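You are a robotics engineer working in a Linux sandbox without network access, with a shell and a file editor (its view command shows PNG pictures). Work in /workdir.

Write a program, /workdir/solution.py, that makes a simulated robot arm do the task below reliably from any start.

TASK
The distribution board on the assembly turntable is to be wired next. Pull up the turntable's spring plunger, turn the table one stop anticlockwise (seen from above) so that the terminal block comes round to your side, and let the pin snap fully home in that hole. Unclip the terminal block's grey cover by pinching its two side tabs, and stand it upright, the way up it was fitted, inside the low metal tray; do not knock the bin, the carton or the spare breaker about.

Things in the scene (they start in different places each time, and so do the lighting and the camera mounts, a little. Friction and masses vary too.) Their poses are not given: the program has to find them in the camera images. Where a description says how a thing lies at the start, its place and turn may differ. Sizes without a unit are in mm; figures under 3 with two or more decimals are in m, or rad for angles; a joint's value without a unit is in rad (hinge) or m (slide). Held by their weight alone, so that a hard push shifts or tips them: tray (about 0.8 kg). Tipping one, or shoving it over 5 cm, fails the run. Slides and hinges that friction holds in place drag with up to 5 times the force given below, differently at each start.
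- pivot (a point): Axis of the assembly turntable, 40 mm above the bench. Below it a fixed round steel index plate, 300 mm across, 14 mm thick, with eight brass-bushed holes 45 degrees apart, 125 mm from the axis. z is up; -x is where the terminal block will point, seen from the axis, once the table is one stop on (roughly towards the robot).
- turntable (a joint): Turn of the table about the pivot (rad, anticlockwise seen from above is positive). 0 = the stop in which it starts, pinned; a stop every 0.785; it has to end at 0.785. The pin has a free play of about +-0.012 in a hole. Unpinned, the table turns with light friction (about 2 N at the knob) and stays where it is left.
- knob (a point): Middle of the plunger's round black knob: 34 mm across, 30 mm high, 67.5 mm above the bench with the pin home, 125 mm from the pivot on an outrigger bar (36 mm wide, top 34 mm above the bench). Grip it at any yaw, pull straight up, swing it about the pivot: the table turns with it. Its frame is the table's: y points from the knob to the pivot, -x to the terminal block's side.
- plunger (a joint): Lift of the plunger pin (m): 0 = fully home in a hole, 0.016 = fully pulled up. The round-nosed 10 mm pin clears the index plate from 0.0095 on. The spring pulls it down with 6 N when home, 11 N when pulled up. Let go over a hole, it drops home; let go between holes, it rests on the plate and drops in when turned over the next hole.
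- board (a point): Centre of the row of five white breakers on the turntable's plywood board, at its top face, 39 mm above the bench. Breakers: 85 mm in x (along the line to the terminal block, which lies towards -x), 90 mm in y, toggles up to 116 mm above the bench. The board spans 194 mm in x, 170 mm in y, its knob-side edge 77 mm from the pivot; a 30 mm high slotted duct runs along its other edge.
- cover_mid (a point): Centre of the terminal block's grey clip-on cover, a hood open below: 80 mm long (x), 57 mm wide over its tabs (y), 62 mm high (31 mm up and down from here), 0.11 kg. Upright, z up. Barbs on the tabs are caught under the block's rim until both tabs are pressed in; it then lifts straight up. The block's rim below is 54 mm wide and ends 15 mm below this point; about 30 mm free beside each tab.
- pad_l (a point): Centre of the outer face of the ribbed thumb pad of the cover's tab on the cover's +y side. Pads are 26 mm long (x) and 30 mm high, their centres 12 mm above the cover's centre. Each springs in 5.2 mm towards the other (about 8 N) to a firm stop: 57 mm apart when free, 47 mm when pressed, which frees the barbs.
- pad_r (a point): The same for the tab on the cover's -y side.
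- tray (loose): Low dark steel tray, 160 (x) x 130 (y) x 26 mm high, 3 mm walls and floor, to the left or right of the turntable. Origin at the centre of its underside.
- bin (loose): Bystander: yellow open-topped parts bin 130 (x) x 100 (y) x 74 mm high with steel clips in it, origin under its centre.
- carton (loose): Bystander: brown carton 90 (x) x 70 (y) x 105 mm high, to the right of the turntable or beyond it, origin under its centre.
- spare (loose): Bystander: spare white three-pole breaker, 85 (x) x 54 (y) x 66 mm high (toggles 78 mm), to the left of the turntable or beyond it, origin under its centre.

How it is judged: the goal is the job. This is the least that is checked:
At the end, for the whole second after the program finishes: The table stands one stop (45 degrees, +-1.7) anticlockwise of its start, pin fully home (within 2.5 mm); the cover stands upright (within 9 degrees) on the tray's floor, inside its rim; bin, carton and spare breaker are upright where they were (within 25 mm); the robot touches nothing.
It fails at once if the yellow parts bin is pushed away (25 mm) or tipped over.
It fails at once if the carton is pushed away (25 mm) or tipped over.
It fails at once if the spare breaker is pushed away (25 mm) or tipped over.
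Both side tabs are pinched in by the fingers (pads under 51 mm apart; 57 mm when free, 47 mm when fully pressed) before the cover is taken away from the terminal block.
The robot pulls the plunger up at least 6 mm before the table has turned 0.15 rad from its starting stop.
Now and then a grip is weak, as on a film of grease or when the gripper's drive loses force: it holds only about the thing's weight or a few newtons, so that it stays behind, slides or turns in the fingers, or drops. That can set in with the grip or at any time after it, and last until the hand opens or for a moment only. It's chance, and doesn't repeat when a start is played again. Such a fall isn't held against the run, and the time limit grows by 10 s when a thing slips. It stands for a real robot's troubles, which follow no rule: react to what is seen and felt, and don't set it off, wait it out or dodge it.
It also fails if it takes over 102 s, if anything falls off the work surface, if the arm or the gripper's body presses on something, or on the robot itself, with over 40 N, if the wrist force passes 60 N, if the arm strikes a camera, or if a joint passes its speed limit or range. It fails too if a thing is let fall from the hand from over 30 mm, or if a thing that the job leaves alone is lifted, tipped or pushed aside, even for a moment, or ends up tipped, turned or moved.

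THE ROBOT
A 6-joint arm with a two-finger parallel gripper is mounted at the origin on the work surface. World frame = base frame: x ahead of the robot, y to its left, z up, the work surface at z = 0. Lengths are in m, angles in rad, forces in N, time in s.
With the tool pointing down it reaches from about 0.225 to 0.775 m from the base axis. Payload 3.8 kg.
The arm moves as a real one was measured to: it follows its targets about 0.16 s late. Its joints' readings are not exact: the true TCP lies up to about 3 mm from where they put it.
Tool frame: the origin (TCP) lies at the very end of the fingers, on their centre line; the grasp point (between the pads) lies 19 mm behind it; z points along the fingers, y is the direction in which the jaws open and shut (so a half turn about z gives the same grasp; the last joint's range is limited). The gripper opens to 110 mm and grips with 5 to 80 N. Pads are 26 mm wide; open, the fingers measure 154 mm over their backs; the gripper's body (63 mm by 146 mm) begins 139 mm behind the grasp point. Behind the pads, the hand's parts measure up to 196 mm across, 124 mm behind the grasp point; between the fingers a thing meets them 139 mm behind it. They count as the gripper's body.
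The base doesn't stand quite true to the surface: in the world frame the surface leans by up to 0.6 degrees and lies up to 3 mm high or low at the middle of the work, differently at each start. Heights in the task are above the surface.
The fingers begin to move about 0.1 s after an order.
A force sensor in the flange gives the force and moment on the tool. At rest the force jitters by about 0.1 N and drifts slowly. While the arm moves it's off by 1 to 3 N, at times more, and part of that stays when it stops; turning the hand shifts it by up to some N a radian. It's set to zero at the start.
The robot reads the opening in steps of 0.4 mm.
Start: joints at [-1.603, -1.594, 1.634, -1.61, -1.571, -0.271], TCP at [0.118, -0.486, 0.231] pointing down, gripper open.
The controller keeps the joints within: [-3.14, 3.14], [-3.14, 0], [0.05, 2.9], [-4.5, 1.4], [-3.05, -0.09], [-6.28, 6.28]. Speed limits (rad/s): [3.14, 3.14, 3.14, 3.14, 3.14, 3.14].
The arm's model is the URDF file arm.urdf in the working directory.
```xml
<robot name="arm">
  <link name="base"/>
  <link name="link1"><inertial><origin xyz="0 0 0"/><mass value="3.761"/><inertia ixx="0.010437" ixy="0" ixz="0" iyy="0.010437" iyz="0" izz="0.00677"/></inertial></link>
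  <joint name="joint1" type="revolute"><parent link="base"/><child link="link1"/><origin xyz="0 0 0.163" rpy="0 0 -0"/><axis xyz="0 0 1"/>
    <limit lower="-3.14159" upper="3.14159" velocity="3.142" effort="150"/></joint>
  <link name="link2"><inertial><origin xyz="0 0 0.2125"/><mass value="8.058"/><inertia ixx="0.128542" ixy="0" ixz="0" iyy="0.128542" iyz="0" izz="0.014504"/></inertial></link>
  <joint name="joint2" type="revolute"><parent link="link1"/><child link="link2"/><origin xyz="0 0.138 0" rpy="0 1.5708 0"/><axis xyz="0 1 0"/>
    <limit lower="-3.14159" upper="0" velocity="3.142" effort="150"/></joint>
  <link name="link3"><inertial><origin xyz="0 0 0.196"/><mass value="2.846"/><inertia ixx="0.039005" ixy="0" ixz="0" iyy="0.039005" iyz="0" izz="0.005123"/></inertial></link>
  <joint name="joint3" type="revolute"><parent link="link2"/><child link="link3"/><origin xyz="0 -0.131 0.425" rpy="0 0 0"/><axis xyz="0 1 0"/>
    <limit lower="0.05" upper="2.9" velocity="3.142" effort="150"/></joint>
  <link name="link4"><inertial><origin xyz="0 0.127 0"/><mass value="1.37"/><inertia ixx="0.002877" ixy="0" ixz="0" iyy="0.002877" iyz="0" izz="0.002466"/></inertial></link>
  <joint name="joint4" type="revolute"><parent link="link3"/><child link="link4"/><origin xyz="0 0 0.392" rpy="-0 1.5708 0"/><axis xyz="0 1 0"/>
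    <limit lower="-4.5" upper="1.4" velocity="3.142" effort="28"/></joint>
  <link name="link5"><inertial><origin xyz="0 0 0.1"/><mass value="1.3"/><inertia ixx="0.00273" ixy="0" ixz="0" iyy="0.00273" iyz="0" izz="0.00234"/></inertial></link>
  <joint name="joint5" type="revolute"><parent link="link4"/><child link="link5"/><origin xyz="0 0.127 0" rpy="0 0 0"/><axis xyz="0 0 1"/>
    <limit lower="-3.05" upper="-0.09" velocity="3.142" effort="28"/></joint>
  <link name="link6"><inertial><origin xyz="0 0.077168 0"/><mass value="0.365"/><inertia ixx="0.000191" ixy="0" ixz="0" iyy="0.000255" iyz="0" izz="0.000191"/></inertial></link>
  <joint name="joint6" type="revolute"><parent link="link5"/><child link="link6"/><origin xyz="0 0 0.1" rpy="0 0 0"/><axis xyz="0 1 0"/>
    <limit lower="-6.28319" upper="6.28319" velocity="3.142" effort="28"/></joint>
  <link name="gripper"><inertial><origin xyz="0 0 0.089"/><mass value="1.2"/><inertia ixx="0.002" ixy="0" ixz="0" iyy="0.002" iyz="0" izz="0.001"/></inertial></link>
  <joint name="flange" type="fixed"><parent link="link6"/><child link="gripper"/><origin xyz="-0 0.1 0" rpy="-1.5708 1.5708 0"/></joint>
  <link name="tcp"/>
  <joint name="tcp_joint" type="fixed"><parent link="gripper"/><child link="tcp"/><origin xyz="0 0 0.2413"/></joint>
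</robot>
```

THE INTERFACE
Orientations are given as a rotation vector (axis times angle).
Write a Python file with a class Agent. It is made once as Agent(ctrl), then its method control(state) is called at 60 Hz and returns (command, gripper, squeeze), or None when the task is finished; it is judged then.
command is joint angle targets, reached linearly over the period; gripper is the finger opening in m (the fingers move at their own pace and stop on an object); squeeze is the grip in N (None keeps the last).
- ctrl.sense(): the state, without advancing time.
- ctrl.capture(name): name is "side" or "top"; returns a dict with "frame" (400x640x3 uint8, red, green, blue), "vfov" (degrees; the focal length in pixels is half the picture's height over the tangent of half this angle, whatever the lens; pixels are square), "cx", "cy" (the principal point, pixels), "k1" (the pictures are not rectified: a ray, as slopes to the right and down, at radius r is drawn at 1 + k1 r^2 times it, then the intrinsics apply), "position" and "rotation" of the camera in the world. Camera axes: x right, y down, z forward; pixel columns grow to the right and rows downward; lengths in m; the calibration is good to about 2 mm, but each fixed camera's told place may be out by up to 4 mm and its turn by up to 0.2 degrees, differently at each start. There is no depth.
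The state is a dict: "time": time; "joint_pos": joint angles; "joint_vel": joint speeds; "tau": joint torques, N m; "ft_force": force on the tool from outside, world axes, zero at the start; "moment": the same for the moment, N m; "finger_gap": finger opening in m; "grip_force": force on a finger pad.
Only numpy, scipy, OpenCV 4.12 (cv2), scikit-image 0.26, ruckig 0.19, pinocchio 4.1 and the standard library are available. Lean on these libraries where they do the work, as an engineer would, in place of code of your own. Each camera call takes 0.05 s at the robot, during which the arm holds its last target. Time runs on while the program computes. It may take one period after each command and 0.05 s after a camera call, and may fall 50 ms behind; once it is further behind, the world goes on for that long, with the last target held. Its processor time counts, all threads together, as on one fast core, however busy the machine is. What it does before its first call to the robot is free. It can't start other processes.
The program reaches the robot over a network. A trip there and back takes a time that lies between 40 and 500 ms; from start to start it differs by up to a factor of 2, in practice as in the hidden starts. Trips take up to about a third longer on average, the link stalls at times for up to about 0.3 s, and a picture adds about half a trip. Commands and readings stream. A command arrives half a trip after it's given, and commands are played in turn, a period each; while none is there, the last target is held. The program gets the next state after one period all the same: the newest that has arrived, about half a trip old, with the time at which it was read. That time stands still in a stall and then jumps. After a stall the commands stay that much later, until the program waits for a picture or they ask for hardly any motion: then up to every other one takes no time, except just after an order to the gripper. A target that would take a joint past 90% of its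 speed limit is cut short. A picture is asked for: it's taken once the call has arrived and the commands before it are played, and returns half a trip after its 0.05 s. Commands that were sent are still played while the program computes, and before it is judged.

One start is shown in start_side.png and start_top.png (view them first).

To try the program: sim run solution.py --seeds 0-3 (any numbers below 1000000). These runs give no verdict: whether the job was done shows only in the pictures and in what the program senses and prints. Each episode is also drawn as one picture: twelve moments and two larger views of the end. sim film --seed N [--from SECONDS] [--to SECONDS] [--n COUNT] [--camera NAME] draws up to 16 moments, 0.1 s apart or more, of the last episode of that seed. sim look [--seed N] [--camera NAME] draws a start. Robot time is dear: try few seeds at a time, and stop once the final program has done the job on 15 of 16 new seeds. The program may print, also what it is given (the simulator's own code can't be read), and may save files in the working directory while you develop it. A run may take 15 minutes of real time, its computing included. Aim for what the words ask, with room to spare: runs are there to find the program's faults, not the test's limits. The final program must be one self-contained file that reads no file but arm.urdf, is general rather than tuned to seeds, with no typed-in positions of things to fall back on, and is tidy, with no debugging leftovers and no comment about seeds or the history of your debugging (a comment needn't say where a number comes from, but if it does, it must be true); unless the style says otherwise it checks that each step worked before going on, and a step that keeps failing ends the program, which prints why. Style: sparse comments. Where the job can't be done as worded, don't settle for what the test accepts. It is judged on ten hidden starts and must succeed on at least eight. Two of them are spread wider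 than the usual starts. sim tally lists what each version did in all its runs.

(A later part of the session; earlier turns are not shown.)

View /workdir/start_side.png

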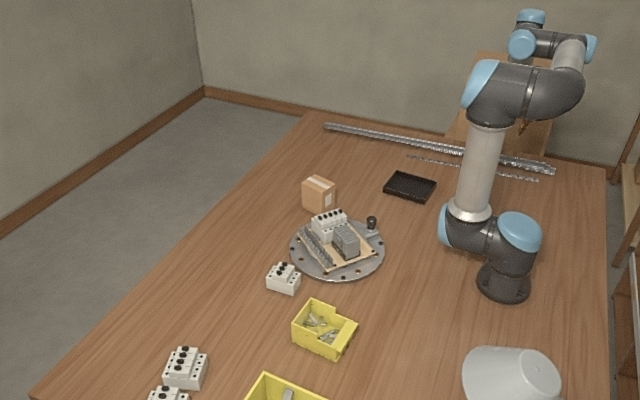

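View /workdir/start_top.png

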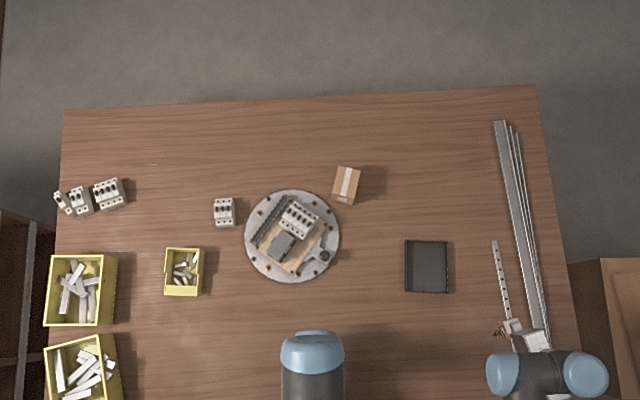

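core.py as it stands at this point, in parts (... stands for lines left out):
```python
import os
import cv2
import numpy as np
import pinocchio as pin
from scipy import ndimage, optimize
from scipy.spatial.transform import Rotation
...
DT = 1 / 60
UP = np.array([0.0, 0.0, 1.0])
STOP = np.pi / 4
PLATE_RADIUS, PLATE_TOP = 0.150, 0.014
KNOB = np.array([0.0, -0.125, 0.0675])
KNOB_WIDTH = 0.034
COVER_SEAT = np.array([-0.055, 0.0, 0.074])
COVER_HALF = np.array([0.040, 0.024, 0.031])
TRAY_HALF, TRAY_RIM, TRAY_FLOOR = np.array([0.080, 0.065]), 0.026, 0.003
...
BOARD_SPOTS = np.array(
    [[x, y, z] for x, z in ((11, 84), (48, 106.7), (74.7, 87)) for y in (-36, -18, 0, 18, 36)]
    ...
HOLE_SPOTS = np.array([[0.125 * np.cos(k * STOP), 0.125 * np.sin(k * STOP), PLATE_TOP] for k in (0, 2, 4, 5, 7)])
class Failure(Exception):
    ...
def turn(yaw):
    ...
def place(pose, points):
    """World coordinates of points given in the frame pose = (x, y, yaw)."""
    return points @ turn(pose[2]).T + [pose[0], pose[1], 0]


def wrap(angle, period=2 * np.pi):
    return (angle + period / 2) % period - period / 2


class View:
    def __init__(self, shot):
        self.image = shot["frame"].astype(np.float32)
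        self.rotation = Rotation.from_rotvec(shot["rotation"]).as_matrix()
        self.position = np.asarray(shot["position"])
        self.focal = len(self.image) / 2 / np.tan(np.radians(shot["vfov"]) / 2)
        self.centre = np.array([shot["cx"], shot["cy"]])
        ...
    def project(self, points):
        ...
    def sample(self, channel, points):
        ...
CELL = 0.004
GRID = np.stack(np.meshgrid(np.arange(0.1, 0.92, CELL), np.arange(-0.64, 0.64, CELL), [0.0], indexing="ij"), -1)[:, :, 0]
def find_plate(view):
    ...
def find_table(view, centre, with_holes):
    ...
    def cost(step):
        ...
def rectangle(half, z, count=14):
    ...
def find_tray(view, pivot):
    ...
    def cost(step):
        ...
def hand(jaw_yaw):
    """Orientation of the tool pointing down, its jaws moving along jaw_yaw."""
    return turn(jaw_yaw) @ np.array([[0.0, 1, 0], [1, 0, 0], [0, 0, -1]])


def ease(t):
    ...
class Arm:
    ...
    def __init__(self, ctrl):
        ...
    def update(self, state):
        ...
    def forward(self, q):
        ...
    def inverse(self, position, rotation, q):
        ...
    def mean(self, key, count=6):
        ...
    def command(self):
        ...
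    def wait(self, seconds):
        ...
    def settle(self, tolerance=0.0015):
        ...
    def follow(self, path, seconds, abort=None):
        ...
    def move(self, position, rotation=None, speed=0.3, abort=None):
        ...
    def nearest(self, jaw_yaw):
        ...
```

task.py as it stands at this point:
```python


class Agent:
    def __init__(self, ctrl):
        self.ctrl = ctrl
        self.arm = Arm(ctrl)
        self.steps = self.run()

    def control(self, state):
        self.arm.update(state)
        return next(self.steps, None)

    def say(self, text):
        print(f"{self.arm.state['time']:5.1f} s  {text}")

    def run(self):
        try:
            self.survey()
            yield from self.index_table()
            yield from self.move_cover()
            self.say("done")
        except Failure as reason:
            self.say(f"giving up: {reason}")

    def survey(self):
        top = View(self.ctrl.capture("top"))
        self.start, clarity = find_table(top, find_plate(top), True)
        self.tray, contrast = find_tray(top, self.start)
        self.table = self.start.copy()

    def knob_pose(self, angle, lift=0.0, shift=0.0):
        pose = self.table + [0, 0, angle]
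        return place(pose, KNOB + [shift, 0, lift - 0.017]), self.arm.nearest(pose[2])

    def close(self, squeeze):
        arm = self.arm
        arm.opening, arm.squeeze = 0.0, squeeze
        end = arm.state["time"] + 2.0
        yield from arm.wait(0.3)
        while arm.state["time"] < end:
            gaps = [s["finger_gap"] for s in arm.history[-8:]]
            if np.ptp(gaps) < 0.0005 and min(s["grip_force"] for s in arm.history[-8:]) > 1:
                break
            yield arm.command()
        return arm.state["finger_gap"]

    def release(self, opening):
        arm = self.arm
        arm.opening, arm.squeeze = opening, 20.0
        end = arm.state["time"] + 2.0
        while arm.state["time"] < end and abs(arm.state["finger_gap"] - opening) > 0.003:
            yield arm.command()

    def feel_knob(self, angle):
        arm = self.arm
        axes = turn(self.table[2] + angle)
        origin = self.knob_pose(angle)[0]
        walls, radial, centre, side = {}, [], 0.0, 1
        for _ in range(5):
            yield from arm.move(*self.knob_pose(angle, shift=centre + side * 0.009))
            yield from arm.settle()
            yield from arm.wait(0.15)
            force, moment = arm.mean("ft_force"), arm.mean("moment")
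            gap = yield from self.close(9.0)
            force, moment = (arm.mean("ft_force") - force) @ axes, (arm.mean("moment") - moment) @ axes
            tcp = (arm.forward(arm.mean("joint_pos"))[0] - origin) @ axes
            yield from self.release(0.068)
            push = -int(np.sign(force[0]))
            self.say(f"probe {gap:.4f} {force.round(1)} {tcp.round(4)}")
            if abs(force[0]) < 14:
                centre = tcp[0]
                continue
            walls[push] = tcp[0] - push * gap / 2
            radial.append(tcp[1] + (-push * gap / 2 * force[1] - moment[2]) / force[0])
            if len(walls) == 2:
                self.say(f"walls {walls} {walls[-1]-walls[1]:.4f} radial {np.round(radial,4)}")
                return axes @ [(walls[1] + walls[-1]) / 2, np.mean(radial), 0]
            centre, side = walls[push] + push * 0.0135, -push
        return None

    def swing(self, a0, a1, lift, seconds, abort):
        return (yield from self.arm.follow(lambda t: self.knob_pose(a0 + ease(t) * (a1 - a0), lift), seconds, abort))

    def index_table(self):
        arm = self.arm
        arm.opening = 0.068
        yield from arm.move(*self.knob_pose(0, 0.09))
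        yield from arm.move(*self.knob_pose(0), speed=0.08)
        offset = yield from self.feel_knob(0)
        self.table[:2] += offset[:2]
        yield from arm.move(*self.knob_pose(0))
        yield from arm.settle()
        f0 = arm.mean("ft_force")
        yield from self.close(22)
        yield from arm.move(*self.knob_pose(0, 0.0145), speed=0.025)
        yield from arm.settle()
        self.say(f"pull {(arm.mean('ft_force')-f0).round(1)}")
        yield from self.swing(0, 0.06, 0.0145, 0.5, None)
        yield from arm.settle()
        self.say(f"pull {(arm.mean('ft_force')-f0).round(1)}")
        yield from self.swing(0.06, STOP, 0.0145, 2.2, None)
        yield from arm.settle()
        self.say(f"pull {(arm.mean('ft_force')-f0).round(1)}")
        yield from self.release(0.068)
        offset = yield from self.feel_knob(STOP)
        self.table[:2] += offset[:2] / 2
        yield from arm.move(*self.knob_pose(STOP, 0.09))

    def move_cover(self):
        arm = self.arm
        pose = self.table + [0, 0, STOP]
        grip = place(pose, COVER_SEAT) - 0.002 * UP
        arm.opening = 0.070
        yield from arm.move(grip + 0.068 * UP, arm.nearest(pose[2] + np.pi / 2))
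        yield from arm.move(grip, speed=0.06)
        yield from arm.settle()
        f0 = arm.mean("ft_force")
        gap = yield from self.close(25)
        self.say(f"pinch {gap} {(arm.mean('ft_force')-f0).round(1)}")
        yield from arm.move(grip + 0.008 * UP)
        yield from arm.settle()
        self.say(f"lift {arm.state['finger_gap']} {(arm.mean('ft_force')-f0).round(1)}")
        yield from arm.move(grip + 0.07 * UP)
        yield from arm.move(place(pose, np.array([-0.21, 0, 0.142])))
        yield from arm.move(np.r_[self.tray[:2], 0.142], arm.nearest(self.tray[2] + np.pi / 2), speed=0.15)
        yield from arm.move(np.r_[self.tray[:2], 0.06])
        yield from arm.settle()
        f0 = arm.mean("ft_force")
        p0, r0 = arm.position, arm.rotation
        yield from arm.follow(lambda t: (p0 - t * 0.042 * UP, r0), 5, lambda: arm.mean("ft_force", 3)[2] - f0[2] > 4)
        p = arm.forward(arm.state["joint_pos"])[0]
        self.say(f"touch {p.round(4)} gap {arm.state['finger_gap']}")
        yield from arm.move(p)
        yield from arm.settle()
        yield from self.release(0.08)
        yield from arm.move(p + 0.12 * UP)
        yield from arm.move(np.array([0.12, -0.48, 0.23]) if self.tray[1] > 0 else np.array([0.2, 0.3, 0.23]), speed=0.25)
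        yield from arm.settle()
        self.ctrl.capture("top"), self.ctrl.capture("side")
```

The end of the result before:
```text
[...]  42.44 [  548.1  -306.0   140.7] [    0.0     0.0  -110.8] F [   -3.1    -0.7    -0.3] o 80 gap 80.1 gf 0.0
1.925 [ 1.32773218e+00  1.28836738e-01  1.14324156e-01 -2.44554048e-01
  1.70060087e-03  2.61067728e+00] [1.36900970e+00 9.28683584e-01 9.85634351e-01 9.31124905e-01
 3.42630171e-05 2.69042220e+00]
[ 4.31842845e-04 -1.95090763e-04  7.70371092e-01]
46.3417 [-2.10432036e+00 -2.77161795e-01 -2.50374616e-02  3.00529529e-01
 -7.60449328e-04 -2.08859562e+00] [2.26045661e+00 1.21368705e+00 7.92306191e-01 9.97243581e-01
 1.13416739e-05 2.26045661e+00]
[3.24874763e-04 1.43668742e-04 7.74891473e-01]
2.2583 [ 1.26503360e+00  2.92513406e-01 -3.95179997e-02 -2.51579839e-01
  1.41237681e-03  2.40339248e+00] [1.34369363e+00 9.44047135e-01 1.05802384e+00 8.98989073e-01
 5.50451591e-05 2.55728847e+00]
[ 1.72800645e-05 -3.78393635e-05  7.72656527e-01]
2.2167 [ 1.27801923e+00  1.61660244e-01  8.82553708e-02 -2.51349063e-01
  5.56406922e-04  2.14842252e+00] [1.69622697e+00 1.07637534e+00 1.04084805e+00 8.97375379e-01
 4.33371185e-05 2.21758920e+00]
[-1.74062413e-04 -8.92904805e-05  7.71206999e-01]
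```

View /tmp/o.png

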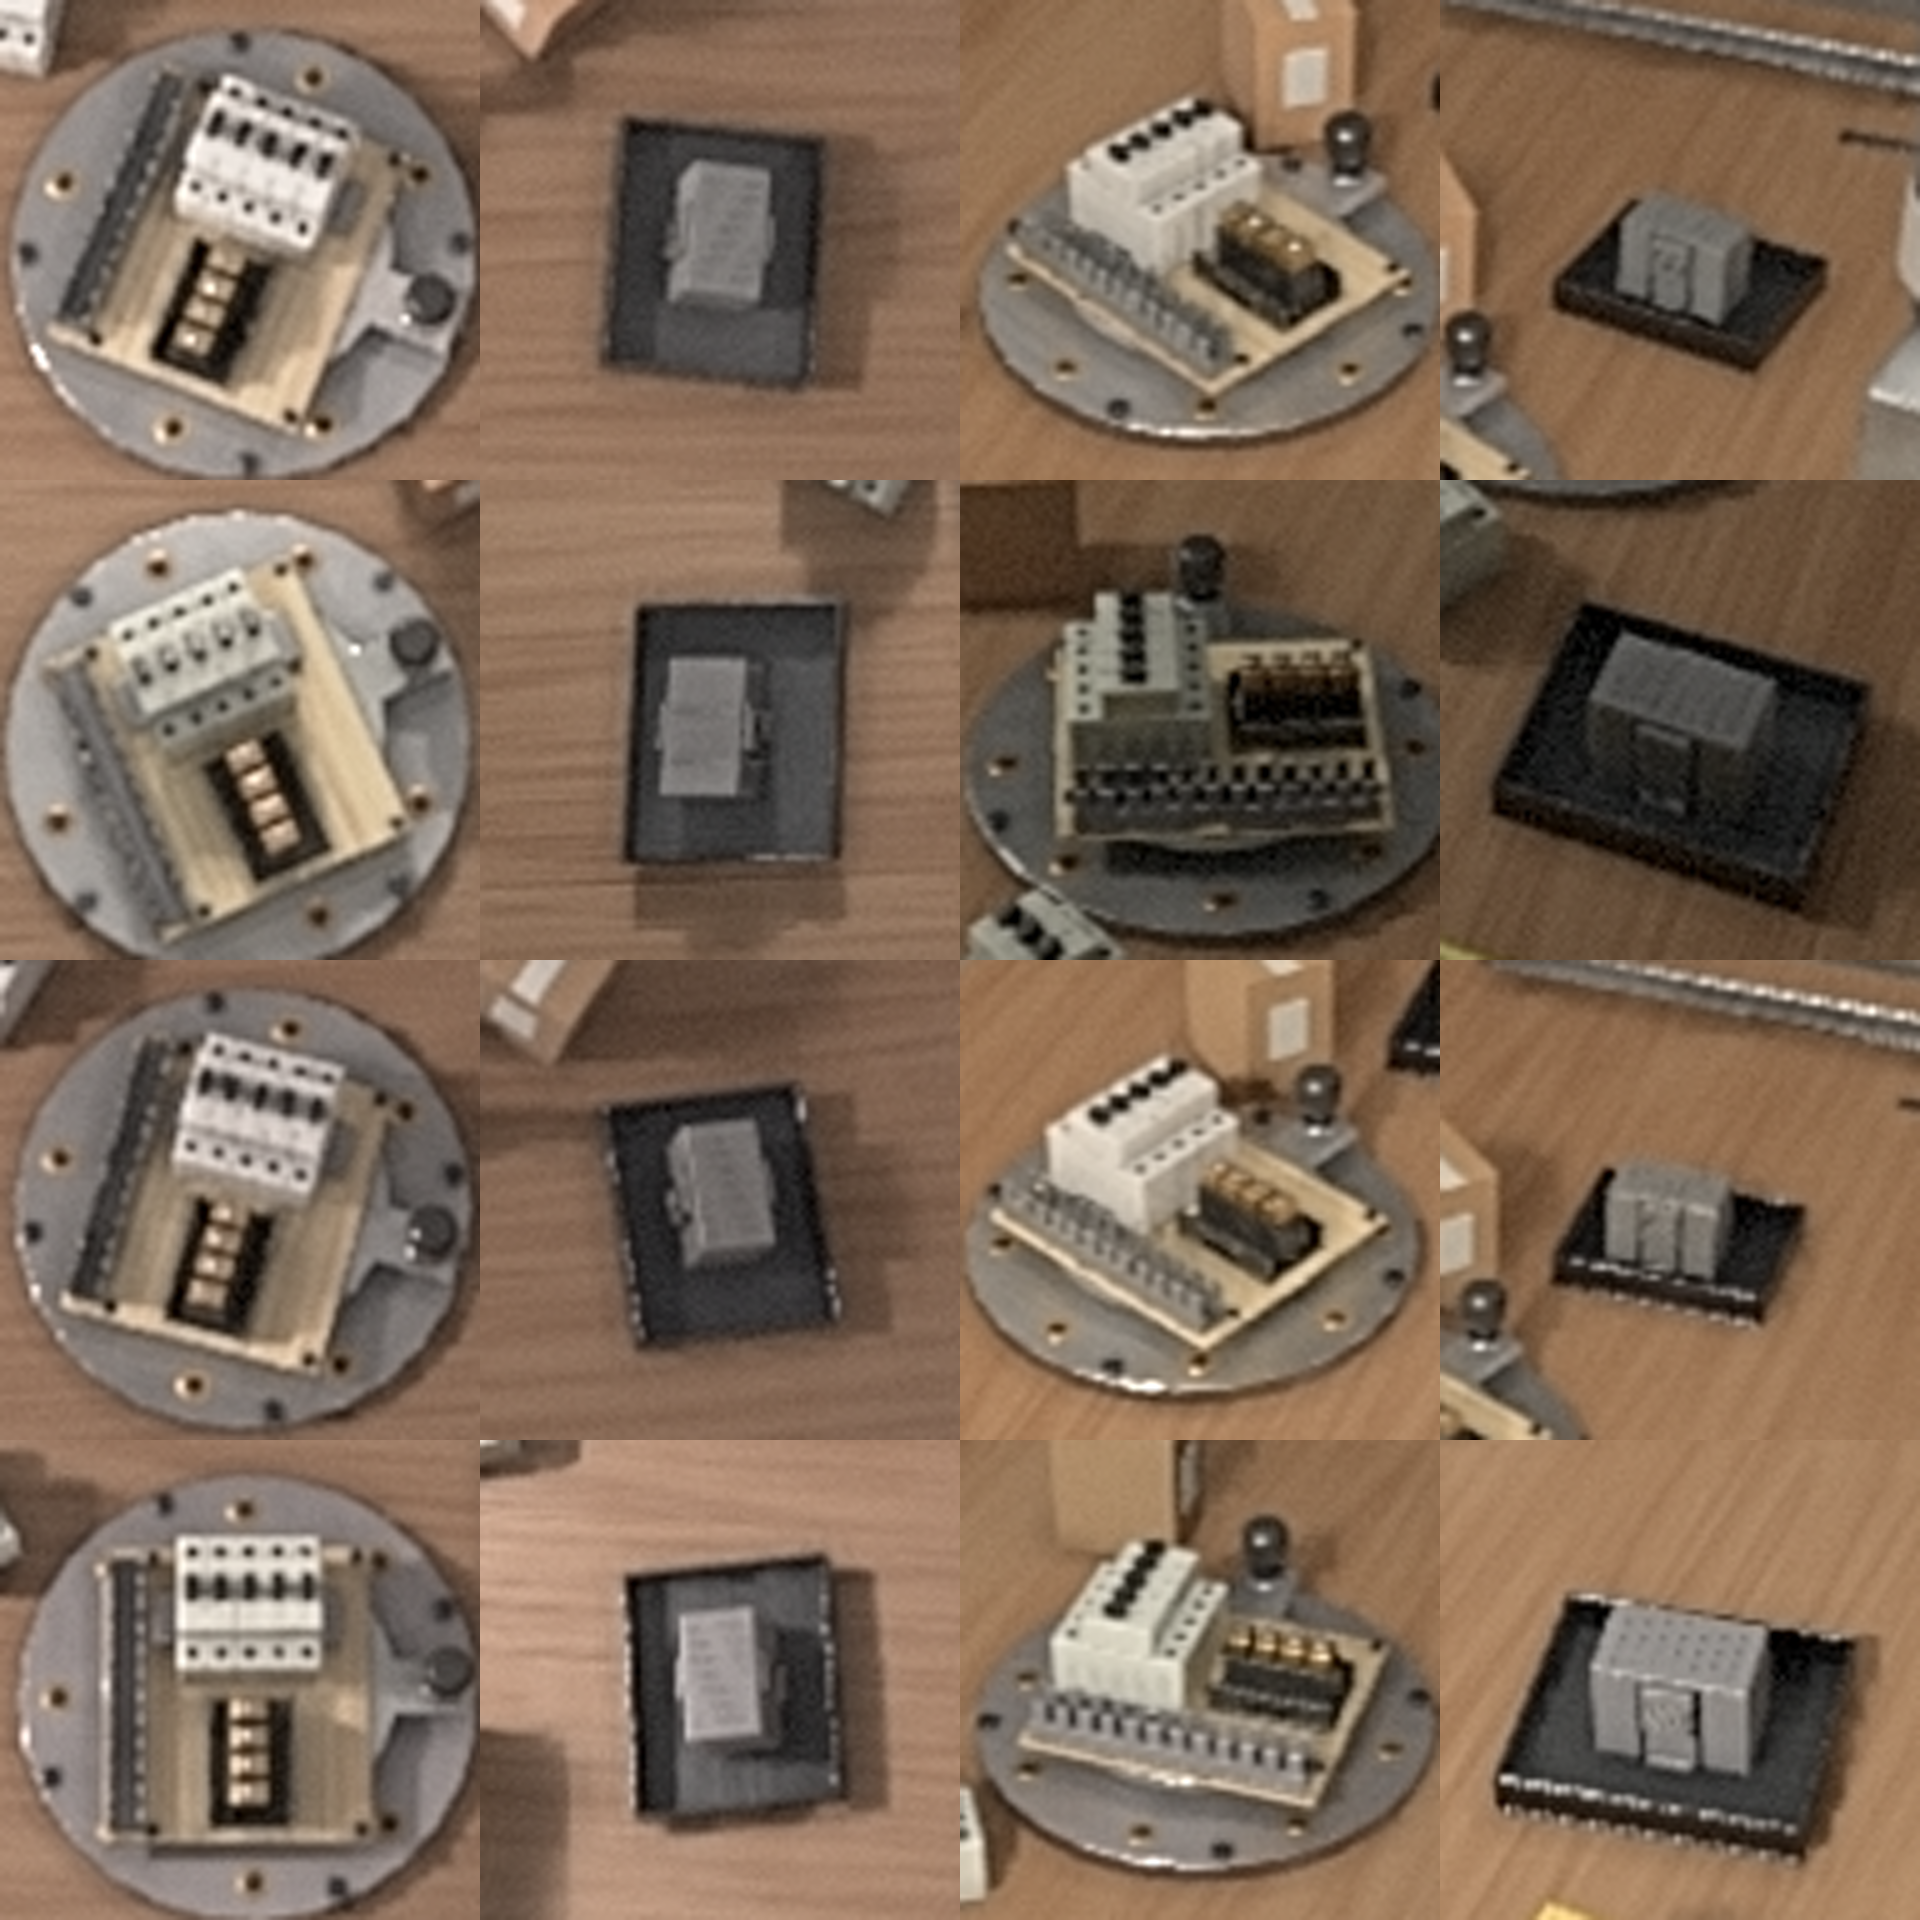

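```bash
cd /workdir; python - <<'E'
s=open('core.py').read()
a=s.index('class View:'); b=s.index('def hand(')
open('p_vision.py','w').write(s[a:b])
E
cat > p_head.py <<'E'
"""Index the turntable by one stop, then move the terminal block's cover into the tray."""
import cv2
import numpy as np
import pinocchio as pin
import ruckig
from scipy import interpolate, ndimage, optimize
from scipy.spatial.transform import Rotation

cv2.setNumThreads(1)

DT = 1 / 60
UP = np.array([0.0, 0.0, 1.0])
STOP = np.pi / 4
PLATE_RADIUS, PLATE_TOP = 0.150, 0.014
TRAY_HALF, TRAY_RIM, TRAY_WALL = np.array([0.080, 0.065]), 0.026, 0.003
COVER_HALF = np.array([0.040, 0.024, 0.031])

# In the table's frame. The cover's seat and the dark spots were measured in pictures.
KNOB = np.array([0.0, -0.125, 0.0675])
COVER_SEAT = np.array([-0.055, 0.0, 0.074])
BOARD_SPOTS = np.array(
    [[x, y, z] for x, z in ((11, 84), (48, 106.7), (74.7, 87)) for y in (-36, -18, 0, 18, 36)]
    + [[-94.8, -70, 40], [85.2, -70, 40], [-94.5, 62.5, 40]]) / 1000
HOLE_SPOTS = np.array([[0.125 * np.cos(k * STOP), 0.125 * np.sin(k * STOP), PLATE_TOP] for k in (0, 2, 4, 5, 7)])

KNOB_OPENING, KNOB_PULL = 0.074, 0.0145
TRAVEL_HEIGHT = 0.15
JOINT_SPEED = 1.8
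TRIES = 4


class Failure(Exception):
    pass


def turn(yaw):
    c, s = np.cos(yaw), np.sin(yaw)
    return np.array([[c, -s, 0], [s, c, 0], [0, 0, 1]])


def place(pose, points):
    """World coordinates of points given in the frame pose = (x, y, yaw)."""
    return points @ turn(pose[2]).T + [pose[0], pose[1], 0]


def local(pose, points):
    return (points - [pose[0], pose[1], 0]) @ turn(pose[2])


def wrap(angle, period=2 * np.pi):
    return (angle + period / 2) % period - period / 2


def heading(vector):
    return np.arctan2(vector[1], vector[0])


def hand(jaw_yaw):
    """Orientation of the tool pointing down, its jaws moving along jaw_yaw."""
    return turn(jaw_yaw) @ np.array([[0.0, 1, 0], [1, 0, 0], [0, 0, -1]])


def blend(start, end, share):
    return pin.exp3(share * pin.log3(end @ start.T)) @ start


E
cat > p_arm.py <<'E'
class Arm:
    """Motion and gripper primitives: generators that yield one command a period."""

    def __init__(self, ctrl):
        self.model = pin.buildModelFromUrdf("arm.urdf")
        self.data = self.model.createData()
        self.tcp = self.model.getFrameId("tcp")
        self.state = ctrl.sense()
        self.history = [self.state]
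        self.q = np.array(self.state["joint_pos"])
        self.position, self.rotation = self.forward(self.q)
        self.opening, self.squeeze = self.gap, 20.0

    @property
    def gap(self):
        return self.state["finger_gap"]

    def update(self, state):
        if state["time"] > self.state["time"]:
            self.history.append(state)
        self.state = state

    def mean(self, key="ft_force", count=6):
        return np.mean([state[key] for state in self.history[-count:]], axis=0)

    def measured(self):
        return self.forward(np.asarray(self.state["joint_pos"]))[0]

    def forward(self, q):
        pin.framesForwardKinematics(self.model, self.data, q)
        frame = self.data.oMf[self.tcp]
        return frame.translation.copy(), frame.rotation.copy()

    def inverse(self, position, rotation, q):
        for _ in range(40):
            p, r = self.forward(q)
            error = np.r_[position - p, pin.log3(rotation @ r.T)]
            if np.abs(error).max() < 1e-6:
                if np.all(q > self.model.lowerPositionLimit + 0.05) and np.all(q < self.model.upperPositionLimit - 0.05):
                    return q
                break
            jacobian = pin.computeFrameJacobian(self.model, self.data, q, self.tcp, pin.LOCAL_WORLD_ALIGNED)
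            step = np.linalg.solve(jacobian, error)
            q = q + step * min(1, 0.4 / np.abs(step).max())
        raise Failure(f"the arm cannot reach {position.round(3)}")

    def nearest(self, rotation):
        """Of the two hand orientations that give the same grasp, the one needing less turning."""
        return max((rotation, rotation * [-1, -1, 1]), key=lambda r: np.trace(r @ self.rotation.T))

    def command(self):
        return self.q, self.opening, self.squeeze

    def wait(self, seconds, until=None):
        end = self.state["time"] + seconds
        while self.state["time"] < end and not (until and until()):
            yield self.command()

    def settle(self):
        yield from self.wait(1.5, lambda: np.abs(self.state["joint_pos"] - self.q).max() < 0.002
                             and np.abs(self.mean("joint_vel", 3)).max() < 0.01)

    def follow(self, path, speed, abort=None):
        """Track path(0..1) -> (position, rotation). Returns False if abort() cut it short."""
        shares = np.linspace(0, 1, 25)
        poses = [path(share) for share in shares]
        joints = [self.q]
        for pose in poses[1:]:
            joints.append(self.inverse(*pose, joints[-1]))
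        length = np.linalg.norm(np.diff([pose[0] for pose in poses], axis=0), axis=1).sum()
        sweep = np.abs(np.diff(joints, axis=0)).max() / shares[1]
        goal, timing = ruckig.InputParameter(1), ruckig.Trajectory(1)
        goal.target_position = [1.0]
        goal.max_velocity = [1 / max(length / speed, sweep / JOINT_SPEED, 0.05)]
        goal.max_acceleration = [1 / max(length / 1.2, sweep / 4.0, 0.002)]
        goal.max_jerk = [10 * goal.max_acceleration[0]]
        ruckig.Ruckig(1).calculate(goal, timing)
        pace, elapsed = 1.0, 0.0
        while elapsed < timing.duration and pace > 0:
            if pace < 1 or (abort and abort()):
                pace -= DT * 1.5 / speed
            elapsed += DT * max(pace, 0)
            self.position, self.rotation = path(timing.at_time(min(elapsed, timing.duration))[0][0])
            self.q = self.inverse(self.position, self.rotation, self.q)
            yield self.command()
        return pace == 1

    def move(self, position, rotation=None, speed=0.25, abort=None):
        p0, r0 = self.position, self.rotation
        r1 = r0 if rotation is None else rotation
        return (yield from self.follow(lambda s: (p0 + s * (position - p0), blend(r0, r1, s)), speed, abort))

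    def travel(self, position, rotation):
        """Rise clear of everything, then swing round the base."""
        if self.position[2] < TRAVEL_HEIGHT - 0.001:
            yield from self.move(np.r_[self.position[:2], TRAVEL_HEIGHT])
        a, b = (np.array([np.hypot(*p[:2]), heading(p), p[2]]) for p in (self.position, position))
        r0, r1 = turn(-a[1]) @ self.rotation, turn(-b[1]) @ rotation
        r1 = max((r1, r1 * [-1, -1, 1]), key=lambda r: np.trace(r @ r0.T))

        def path(share):
            radius, azimuth, z = a + share * (b - a)
            return turn(azimuth) @ [radius, 0, z], turn(azimuth) @ blend(r0, r1, share)

        yield from self.follow(path, 0.6)

    def close(self, squeeze):
        def gripping():
            recent = self.history[-8:]
            return (np.ptp([s["finger_gap"] for s in recent]) < 0.0005
                    and min(s["grip_force"] for s in recent) > 0.5)

        self.opening, self.squeeze = 0.0, squeeze
        yield from self.wait(0.2)
        yield from self.wait(1.8, gripping)

    def release(self, opening):
        self.opening, self.squeeze = opening, 15.0
        yield from self.wait(2.0, lambda: self.gap > opening - 0.006)


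E
cat > p_task.py <<'E'
class Agent:
    def __init__(self, ctrl):
        self.ctrl = ctrl
        self.arm = Arm(ctrl)
        self.lookout = self.arm.position, self.arm.rotation
        self.steps = self.run()

    def control(self, state):
        self.arm.update(state)
        return next(self.steps, None)

    def say(self, text):
        print(f"{self.arm.state['time']:5.1f} s  {text}")

    def run(self):
        try:
            self.survey()
            yield from self.index_table()
            yield from self.move_cover()
            self.say("done")
        except Failure as reason:
            self.say(f"giving up: {reason}")

    def survey(self):
        for _ in range(TRIES):
            top = View(self.ctrl.capture("top"))
            self.seen, clarity = find_table(top, find_plate(top), True)
            self.tray, contrast = find_tray(top, self.seen)
            if clarity > 0.15 and contrast > 0.3:
                self.table = self.seen.copy()
                return
        raise Failure("cannot find the turntable and the tray")

    def look(self):
        yield from self.arm.travel(*self.lookout)
        yield from self.arm.wait(0.2)
        return [View(self.ctrl.capture(name)) for name in ("top", "side")]

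    def index_table(self):
        angle = 0.0
        yield from self.reach_knob(angle)
        offset = yield from self.feel_hole(angle)
        if offset is None:
            raise Failure("cannot feel the pinned knob")
        self.table[:2] += offset
        for _ in range(TRIES):
            swung = yield from self.swing_knob(angle)
            yield from self.arm.release(KNOB_OPENING)
            offset = (yield from self.feel_hole(STOP)) if swung else None
            self.views = yield from self.look()
            pose, clarity = find_table(self.views[0], self.seen, False)
            if clarity < 0.15:
                raise Failure("lost sight of the turntable")
            angle = wrap(pose[2] - self.seen[2])
            self.say(f"table at {np.degrees(angle):.1f} degrees, pin {'not home' if offset is None else 'home'}")
            if offset is not None and abs(angle - STOP) < 0.025:
                self.table += [*offset / 2, STOP]
                return
            yield from self.reach_knob(angle)
        raise Failure("the table does not lock at the next stop")

    def knob_pose(self, angle, lift=0.0, shift=0.0):
        pose = self.table + [0, 0, angle]
        return place(pose, KNOB + [shift, 0, lift - 0.017]), self.arm.nearest(hand(pose[2]))

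    def reach_knob(self, angle):
        position, rotation = self.knob_pose(angle)
        self.arm.opening = KNOB_OPENING
        yield from self.arm.travel(np.r_[position[:2], TRAVEL_HEIGHT], rotation)
        yield from self.arm.move(position, speed=0.12)

    def feel_hole(self, angle):
        """Nudge the knob each way with one finger. Returns the hole's offset from where
        it was thought to be, or None if the pin does not hold the table."""
        arm = self.arm
        axes, origin = turn(self.table[2] + angle), self.knob_pose(angle)[0]
        walls, radial, centre, side = {}, [], 0.0, 1
        for _ in range(6):
            yield from arm.move(*self.knob_pose(angle, shift=centre + side * 0.009))
            yield from arm.settle()
            yield from arm.wait(0.1)
            force, moment = arm.mean(), arm.mean("moment")
            yield from arm.close(9.0)
            force, moment = (arm.mean() - force) @ axes, arm.mean("moment") - moment
            tcp, gap = (arm.measured() - origin) @ axes, arm.gap
            yield from arm.release(KNOB_OPENING)
            self.say(f"probe {gap:.4f} {force.round(1)} {tcp.round(4)}")  #DBG
            if gap < 0.025:
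                return None
            if abs(force[0]) < 14 or gap < 0.034:
                centre, side = tcp[0] / 2, -side
                continue
            push = -int(np.sign(force[0]))
            finger = -push * gap / 2
            walls[push] = tcp[0] + finger
            # The moment about the tool's axis tells where across the pad the knob touches.
            radial.append(tcp[1] + (finger * force[1] - moment[2]) / force[0])
            if len(walls) == 2 and walls[-1] - walls[1] > 0.023:
                self.say(f"walls {(walls[-1]+walls[1])/2:.4f} {walls[-1]-walls[1]:.4f} radial {np.round(radial,4)}")  #DBG
                return axes[:2, :2] @ [(walls[1] + walls[-1]) / 2, np.mean(radial)]
            centre, side = walls[push] + push * 0.0133, -push
        return None

    def swing_knob(self, angle):
        """Pull the plunger and swing it from angle to the next stop. Returns whether it got there."""
        arm = self.arm
        in_hole = abs(wrap(angle, STOP)) < 0.02
        if in_hole and abs(angle - STOP) < 0.02:
            return True
        # Between holes the pin already stands on the plate, most of the way up.
        lift = KNOB_PULL if in_hole else 0.004
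        for _ in range(TRIES):
            yield from arm.move(*self.knob_pose(angle))
            yield from arm.settle()
            rest = arm.mean()
            yield from arm.close(20.0)
            yield from arm.move(*self.knob_pose(angle, lift), speed=0.03)
            yield from arm.settle()
            self.say(f"pull {(arm.mean()-rest).round(1)} {arm.gap}")  #DBG
            if rest[2] - arm.mean()[2] > 7:
                break
            self.say("the knob slipped")
            yield from arm.release(KNOB_OPENING)
        else:
            raise Failure("cannot pull the plunger up")

        def arc(start, end):
            return lambda share: self.knob_pose(start + share * (end - start), lift)

        def load():
            return np.linalg.norm((arm.mean(count=3) - rest)[:2])

        def lost():
            return load() > 35 or not 0.027 < arm.gap < 0.037

        # A short first step, so that a pin still in its hole does no harm.
        first = angle + np.clip(STOP - angle, -0.05, 0.05)
        yield from arm.follow(arc(angle, first), 0.02)
        yield from arm.settle()
        self.say(f"first {(arm.mean()-rest).round(1)} {arm.gap}")  #DBG
        if load() < 22 and not lost():
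            yield from arm.follow(arc(first, STOP), 0.05, lost)
            yield from arm.settle()
            self.say(f"end {(arm.mean()-rest).round(1)} {arm.gap}")  #DBG
            if np.allclose(arm.position, self.knob_pose(STOP, lift)[0]) and not lost():
                return True
        self.say("the knob did not follow the hand")
        return False

    def move_cover(self):
        arm = self.arm
        centre = place(self.table, COVER_SEAT)
        grip = centre - 0.002 * UP
        arm.opening = 0.070
        yield from arm.travel(np.r_[grip[:2], TRAVEL_HEIGHT], hand(self.table[2] + np.pi / 2))
        yield from arm.move(grip, speed=0.08)
        yield from arm.settle()
        f0 = arm.mean()
        yield from arm.close(18)
        self.say(f"pinch {arm.gap} {(arm.mean()-f0).round(1)}")
        self.t_grip = arm.state["time"]
        yield from arm.move(grip + 0.062 * UP, speed=0.08)
        yield from arm.settle()
        self.say(f"lift {arm.gap} {(arm.mean()-f0).round(1)}")
        lost = lambda: arm.gap < 0.035
        if not lost():
            route = carry_route(self.table, arm.position + 0.002 * UP, self.tray, 0.086)
            r0, r1 = arm.rotation, arm.nearest(hand(self.tray[2] + np.pi / 2))
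            self.carrying = True
            yield from arm.follow(lambda s: (route(s) - 0.002 * UP, blend(r0, r1, s)), 0.16, lost)
            yield from arm.settle()
        if not lost():
            arm.squeeze = 10.0
            f0 = arm.mean()
            stop = lambda: arm.mean(count=3)[2] - f0[2] > 3.5 or lost()
            if (yield from arm.move(np.r_[self.tray[:2], 0.044], speed=0.025, abort=stop)):
                yield from arm.move(np.r_[self.tray[:2], 0.020], speed=0.006, abort=stop)
            p = arm.measured()
            self.say(f"touch {p.round(4)} gap {arm.gap}")
            yield from arm.move(p)
            yield from arm.wait(0.3)
            yield from arm.release(0.07)
        else:
            self.say("lost the cover")
        yield from self.look()
E
cat > p_plan.py <<'E'
def carry_route(table, start, tray, height):
    """Path of the cover's centre: straight off the turntable, down to height, round to the tray."""
    here, there = start[:2] - table[:2], tray[:2] - table[:2]
    radius, clear = np.linalg.norm(here), 0.21
    corner = max(radius, clear)
    radii = np.r_[np.linspace(radius, corner, 30), np.linspace(corner, np.linalg.norm(there), 40)]
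    angles = heading(here) + wrap(heading(there) - heading(here)) * np.r_[np.zeros(30), np.linspace(0, 1, 40)]
    points = np.c_[table[0] + radii * np.cos(angles), table[1] + radii * np.sin(angles),
                   np.interp(radii, [0.15, clear], [max(start[2], height), height])]
    points[:, :2] *= np.maximum(1, 0.235 / np.hypot(*points[:, :2].T))[:, None]
    points = np.vstack([start, points])
    distance = np.r_[0, np.cumsum(np.linalg.norm(np.diff(points, axis=0), axis=1) + 1e-9)]
    shares = np.linspace(0, 1, 14)
    return interpolate.PchipInterpolator(shares, interpolate.interp1d(distance / distance[-1], points, axis=0)(shares))


E
cat > inject.py <<'E'

_B=Agent
class Agent(_B):
    """opens the fingers for a moment once the carry has covered DROP metres"""
    n=None
    def control(s,st):
        c=super().control(st)
        if c is not None and getattr(s,'carrying',False):
            if s.n is None:
                s.n=0; s.p0=s.arm.position.copy(); s.d=DROP(np.random.default_rng(int(s.seen[0]*1e7)),s); print('inject at',s.d)
            if s.n or np.linalg.norm(s.arm.position-s.p0)>=s.d:
                s.n+=1
                if s.n<22: return c[0],0.062,c[2]
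        return c
E
cat > mk.sh <<'E'
cat p_head.py p_vision.py p_cover.py p_plan.py p_arm.py p_task.py > full.py
grep -v '#DBG' full.py > solution.py
cat full.py logger.py > dev.py
E
touch p_cover.py; sh mk.sh; sim run dev.py --seeds 4-11
```

```text
seed 4: ran (43.75 s, 0.29 s of it while the program computed)
  peaks (forces smoothed over 0.04 s; joint_speed as a share of its limit): {'wrist_N': 34.33, 'joint_speed': 0.54}
  printed:
      5.4 s  probe 0.0397 [-17.1  -2.7   9.9] [ 0.0069 -0.     -0.0005]
      7.8 s  probe 0.0408 [17.6  0.9 -9.1] [-0.0067 -0.0002  0.0004]
      7.8 s  walls 0.0004 0.0267 radial [0.004  0.0041]
     10.5 s  pull [  2.8  -0.9 -10.6] 0.030799999999999998
     11.6 s  first [  0.8   5.3 -10.5] 0.030799999999999998
     14.3 s  end [ -1.9   5.9 -10.5] 0.030799999999999998
     17.2 s  probe 0.0412 [-17.6  -0.4   8.2] [ 0.0072 -0.0001 -0.0005]
     19.5 s  probe 0.0416 [17.2 -1.  -8.3] [-0.0074 -0.0002  0.0005]
     19.5 s  walls 0.0000 0.0268 radial [0.0019 0.0018]
     21.9 s  table at 44.2 degrees, pin home
     27.1 s  pinch 0.044274999999999995 [-1.1  0.5  3.4]
     28.7 s  lift 0.044274999999999995 [-0.  -0.3 -0.7]
     36.9 s  touch [0.3893 0.2972 0.0321] gap 0.04543
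     41.3 s  done
    /workdir/data/r54239.pkl
seed 5: ran (45.67 s, 0.28 s of it while the program computed)
  peaks (forces smoothed over 0.04 s; joint_speed as a share of its limit): {'wrist_N': 34.39, 'joint_speed': 0.52}
  printed:
      5.5 s  probe 0.0362 [-17.6  -2.2   9.6] [ 0.007  -0.     -0.0006]
      7.8 s  probe 0.0412 [18.2 -0.3 -9.3] [-0.0049 -0.0002  0.0005]
      7.8 s  walls 0.0023 0.0268 radial [0.0015 0.0013]
     10.7 s  pull [  2.7  -1.  -11.3] 0.030799999999999998
     11.8 s  first [ -1.4   4.8 -10.7] 0.030799999999999998
     15.4 s  end [ -2.5   2.5 -11.1] 0.030799999999999998
     18.3 s  probe 0.0412 [-17.4  -0.9   8.6] [ 0.0072 -0.0002 -0.0005]
     20.5 s  probe 0.0416 [17.8 -1.9 -9.1] [-0.0073 -0.0002  0.0006]
     20.5 s  walls 0.0000 0.0269 radial [0.0016 0.0019]
     23.0 s  table at 44.6 degrees, pin home
     28.3 s  pinch 0.044274999999999995 [-1.5  0.2  3.5]
     29.9 s  lift 0.044274999999999995 [-0.6 -0.4 -1.4]
     40.0 s  touch [ 0.3533 -0.3979  0.0288] gap 0.04543
     43.1 s  done
    /workdir/data/r46244.pkl
seed 6: ran (44.52 s, 0.27 s of it while the program computed)
  peaks (forces smoothed over 0.04 s; joint_speed as a share of its limit): {'wrist_N': 34.31, 'joint_speed': 0.51}
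  printed:
      5.4 s  probe 0.0443 [-17.6  -2.9  10.3] [ 0.007  -0.     -0.0006]
      7.8 s  probe 0.0412 [18.1 -0.2 -8.9] [-0.0089 -0.0002  0.0006]
      7.8 s  walls -0.0017 0.0268 radial [0.0027 0.002 ]
     10.7 s  pull [  2.9  -1.9 -11. ] 0.030799999999999998
     11.9 s  first [ -2.    3.4 -10.8] 0.030799999999999998
     14.8 s  end [ -4.   -5.5 -10.8] 0.030799999999999998
     17.9 s  probe 0.0416 [-17.8   0.1   8.1] [ 0.0072 -0.0002 -0.0005]
     20.4 s  probe 0.0416 [17.9 -2.3 -7.9] [-0.0076 -0.0002  0.0005]
     20.4 s  walls -0.0002 0.0268 radial [0.001  0.0008]
     22.8 s  table at 44.3 degrees, pin home
     28.2 s  pinch 0.044274999999999995 [-1.2  0.   3.7]
     29.9 s  lift 0.044274999999999995 [-0.1 -0.4 -1.2]
     38.7 s  touch [ 0.3714 -0.3887  0.0325] gap 0.04543
     41.9 s  done
    /workdir/data/r36481.pkl
seed 7: ran (45.01 s, 0.26 s of it while the program computed)
  peaks (forces smoothed over 0.04 s; joint_speed as a share of its limit): {'wrist_N': 33.6, 'joint_speed': 0.39}
  printed:
      5.6 s  probe 0.0420 [-17.6  -2.8   8.7] [ 0.0068 -0.     -0.0004]
      7.9 s  probe 0.0404 [17.2  0.8 -8.8] [-0.0078 -0.0003  0.0003]
      7.9 s  walls -0.0009 0.0266 radial [0.0017 0.0016]
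     10.6 s  pull [  2.3   1.  -10.9] 0.030799999999999998
     11.7 s  first [ -1.2   6.2 -10.7] 0.030799999999999998
     15.3 s  end [ -7.6  -0.5 -10.6] 0.030799999999999998
     18.2 s  probe 0.0420 [-17.8  -1.6   8.9] [ 0.0072 -0.0002 -0.0005]
     20.7 s  probe 0.0416 [17.1 -0.9 -7.9] [-0.0077 -0.0002  0.0005]
     20.7 s  walls -0.0004 0.0269 radial [0.0018 0.0015]
     23.4 s  table at 44.4 degrees, pin home
     28.8 s  pinch 0.044274999999999995 [-1.   0.3  3.1]
     30.4 s  lift 0.044274999999999995 [-0.3  0.  -1.7]
     38.0 s  touch [0.4515 0.3565 0.0338] gap 0.04543
     42.4 s  done
    /workdir/data/r53653.pkl
seed 8: ran (45.38 s, 0.15 s of it while the program computed)
  peaks (forces smoothed over 0.04 s; joint_speed as a share of its limit): {'wrist_N': 33.84, 'joint_speed': 0.37}
  printed:
      5.5 s  probe 0.0431 [-17.3  -2.3   9.3] [ 0.007   0.     -0.0006]
      7.7 s  probe 0.0412 [17.4  0.2 -8.9] [-0.0083 -0.0003  0.0006]
      7.7 s  walls -0.0011 0.0268 radial [0.0018 0.0018]
     10.3 s  pull [  3.1  -0.5 -11. ] 0.030799999999999998
     12.3 s  first [ -4.6   3.1 -11.5] 0.030799999999999998
     15.9 s  end [ -7.9   2.2 -11.1] 0.030799999999999998
     18.7 s  probe 0.0408 [-17.7   0.9   7.3] [ 0.0071 -0.0002 -0.0004]
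     21.1 s  probe 0.0412 [17.6 -3.5 -7.4] [-0.0072 -0.0001  0.0005]
     21.1 s  walls 0.0001 0.0267 radial [0.0022 0.0013]
     23.9 s  table at 44.5 degrees, pin home
     29.0 s  pinch 0.044274999999999995 [-0.6 -0.2  2.8]
     30.6 s  lift 0.044274999999999995 [ 0.5 -0.  -1.6]
     38.8 s  touch [0.4474 0.3335 0.0322] gap 0.04543
     43.0 s  done
    /workdir/data/r18776.pkl
seed 9: ran (47.23 s, 0.22 s of it while the program computed)
  peaks (forces smoothed over 0.04 s; joint_speed as a share of its limit): {'wrist_N': 33.5, 'joint_speed': 0.4}
  printed:
      6.0 s  probe 0.0481 [-17.6  -2.2   8.6] [ 0.0071 -0.     -0.0005]
      8.8 s  probe 0.0412 [17.6  0.2 -8.6] [-0.0109 -0.0003  0.0005]
      8.8 s  walls -0.0036 0.0267 radial [-0.0023 -0.0021]
     12.1 s  pull [  2.3  -1.1 -11.6] 0.030799999999999998
     13.2 s  first [ -2.2   0.7 -11.2] 0.030799999999999998
     16.1 s  end [ -4.2  -3.7 -10.9] 0.030799999999999998
     19.6 s  probe 0.0412 [-17.5   1.4   6.7] [ 0.007  -0.0003 -0.0003]
     22.4 s  probe 0.0408 [17.4 -3.5 -7. ] [-0.0075 -0.0001  0.0004]
     22.4 s  walls -0.0003 0.0266 radial [0.001  0.0012]
     25.1 s  table at 44.2 degrees, pin home
     31.0 s  pinch 0.044274999999999995 [-1.   0.4  2.8]
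     32.7 s  lift 0.044274999999999995 [-0.4 -0.1 -1.9]
     40.8 s  touch [ 0.4536 -0.3552  0.034 ] gap 0.04543
     44.2 s  done
    /workdir/data/r41735.pkl
seed 10: ran (47.84 s, 0.26 s of it while the program computed)
  peaks (forces smoothed over 0.04 s; joint_speed as a share of its limit): {'wrist_N': 33.98, 'joint_speed': 0.49}
  printed:
      5.9 s  probe 0.0400 [-17.9  -2.7   9.2] [ 0.0069 -0.     -0.0005]
      8.5 s  probe 0.0408 [17.8  0.2 -8.7] [-0.0068 -0.0002  0.0004]
      8.5 s  walls 0.0002 0.0267 radial [ 0.0003 -0.0004]
     11.4 s  pull [ 3.   0.3 -9.9] 0.030799999999999998
     12.6 s  first [-0.1  6.6 -9.7] 0.030799999999999998
     16.2 s  end [ -3.3   4.  -10.2] 0.030799999999999998
     19.4 s  probe 0.0404 [-18.   -1.6   9. ] [ 0.0072 -0.0001 -0.0005]
     22.0 s  probe 0.0416 [17.9 -1.4 -8.8] [-0.007  -0.0002  0.0006]
     22.0 s  walls 0.0004 0.0269 radial [0.0024 0.0012]
     24.5 s  table at 44.3 degrees, pin home
     30.3 s  pinch 0.044274999999999995 [-1.  -0.6  3.1]
     32.0 s  lift 0.044274999999999995 [ 0.7 -0.3 -1.5]
     40.4 s  touch [0.3955 0.4023 0.0346] gap 0.04543
     44.9 s  done
    /workdir/data/r18968.pkl
seed 11: ran (46.28 s, 0.27 s of it while the program computed)
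  peaks (forces smoothed over 0.04 s; joint_speed as a share of its limit): {'wrist_N': 33.77, 'joint_speed': 0.48}
  printed:
      5.5 s  probe 0.0366 [-17.9  -2.9   8.4] [ 0.0068  0.     -0.0005]
      8.0 s  probe 0.0400 [17.6  1.1 -8.8] [-0.0051 -0.0003  0.0003]
      8.0 s  walls 0.0017 0.0265 radial [0.0067 0.0056]
     10.8 s  pull [  2.8   0.6 -11.3] 0.030799999999999998
     11.9 s  first [ -0.6   7.6 -10.6] 0.030799999999999998
     15.5 s  end [-7.2  4.3 -9.8] 0.030799999999999998
     18.7 s  probe 0.0416 [-17.7  -1.5   8.5] [ 0.0072 -0.0002 -0.0004]
     21.2 s  probe 0.0416 [17.5 -0.7 -7.9] [-0.0075 -0.0002  0.0005]
     21.2 s  walls -0.0002 0.0268 radial [0.0014 0.0016]
     23.7 s  table at 44.4 degrees, pin home
     29.3 s  pinch 0.044274999999999995 [-0.7  0.4  2.5]
     30.9 s  lift 0.044274999999999995 [ 0.4 -0.3 -1.6]
     39.3 s  touch [0.5186 0.2569 0.0307] gap 0.04543
     43.6 s  done
    /workdir/data/r62374.pkl
seed 4 drawn, picture: /workdir/pics/film_25_4.png
seed 5 drawn, picture: /workdir/pics/film_25_5.png
seed 6 drawn, picture: /workdir/pics/film_25_6.png
seed 7 drawn, picture: /workdir/pics/film_25_7.png
seed 8 drawn, picture: /workdir/pics/film_25_8.png
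seed 9 drawn, picture: /workdir/pics/film_25_9.png
seed 10 drawn, picture: /workdir/pics/film_25_10.png
seed 11 drawn, picture: /workdir/pics/film_25_11.png
8 run
```

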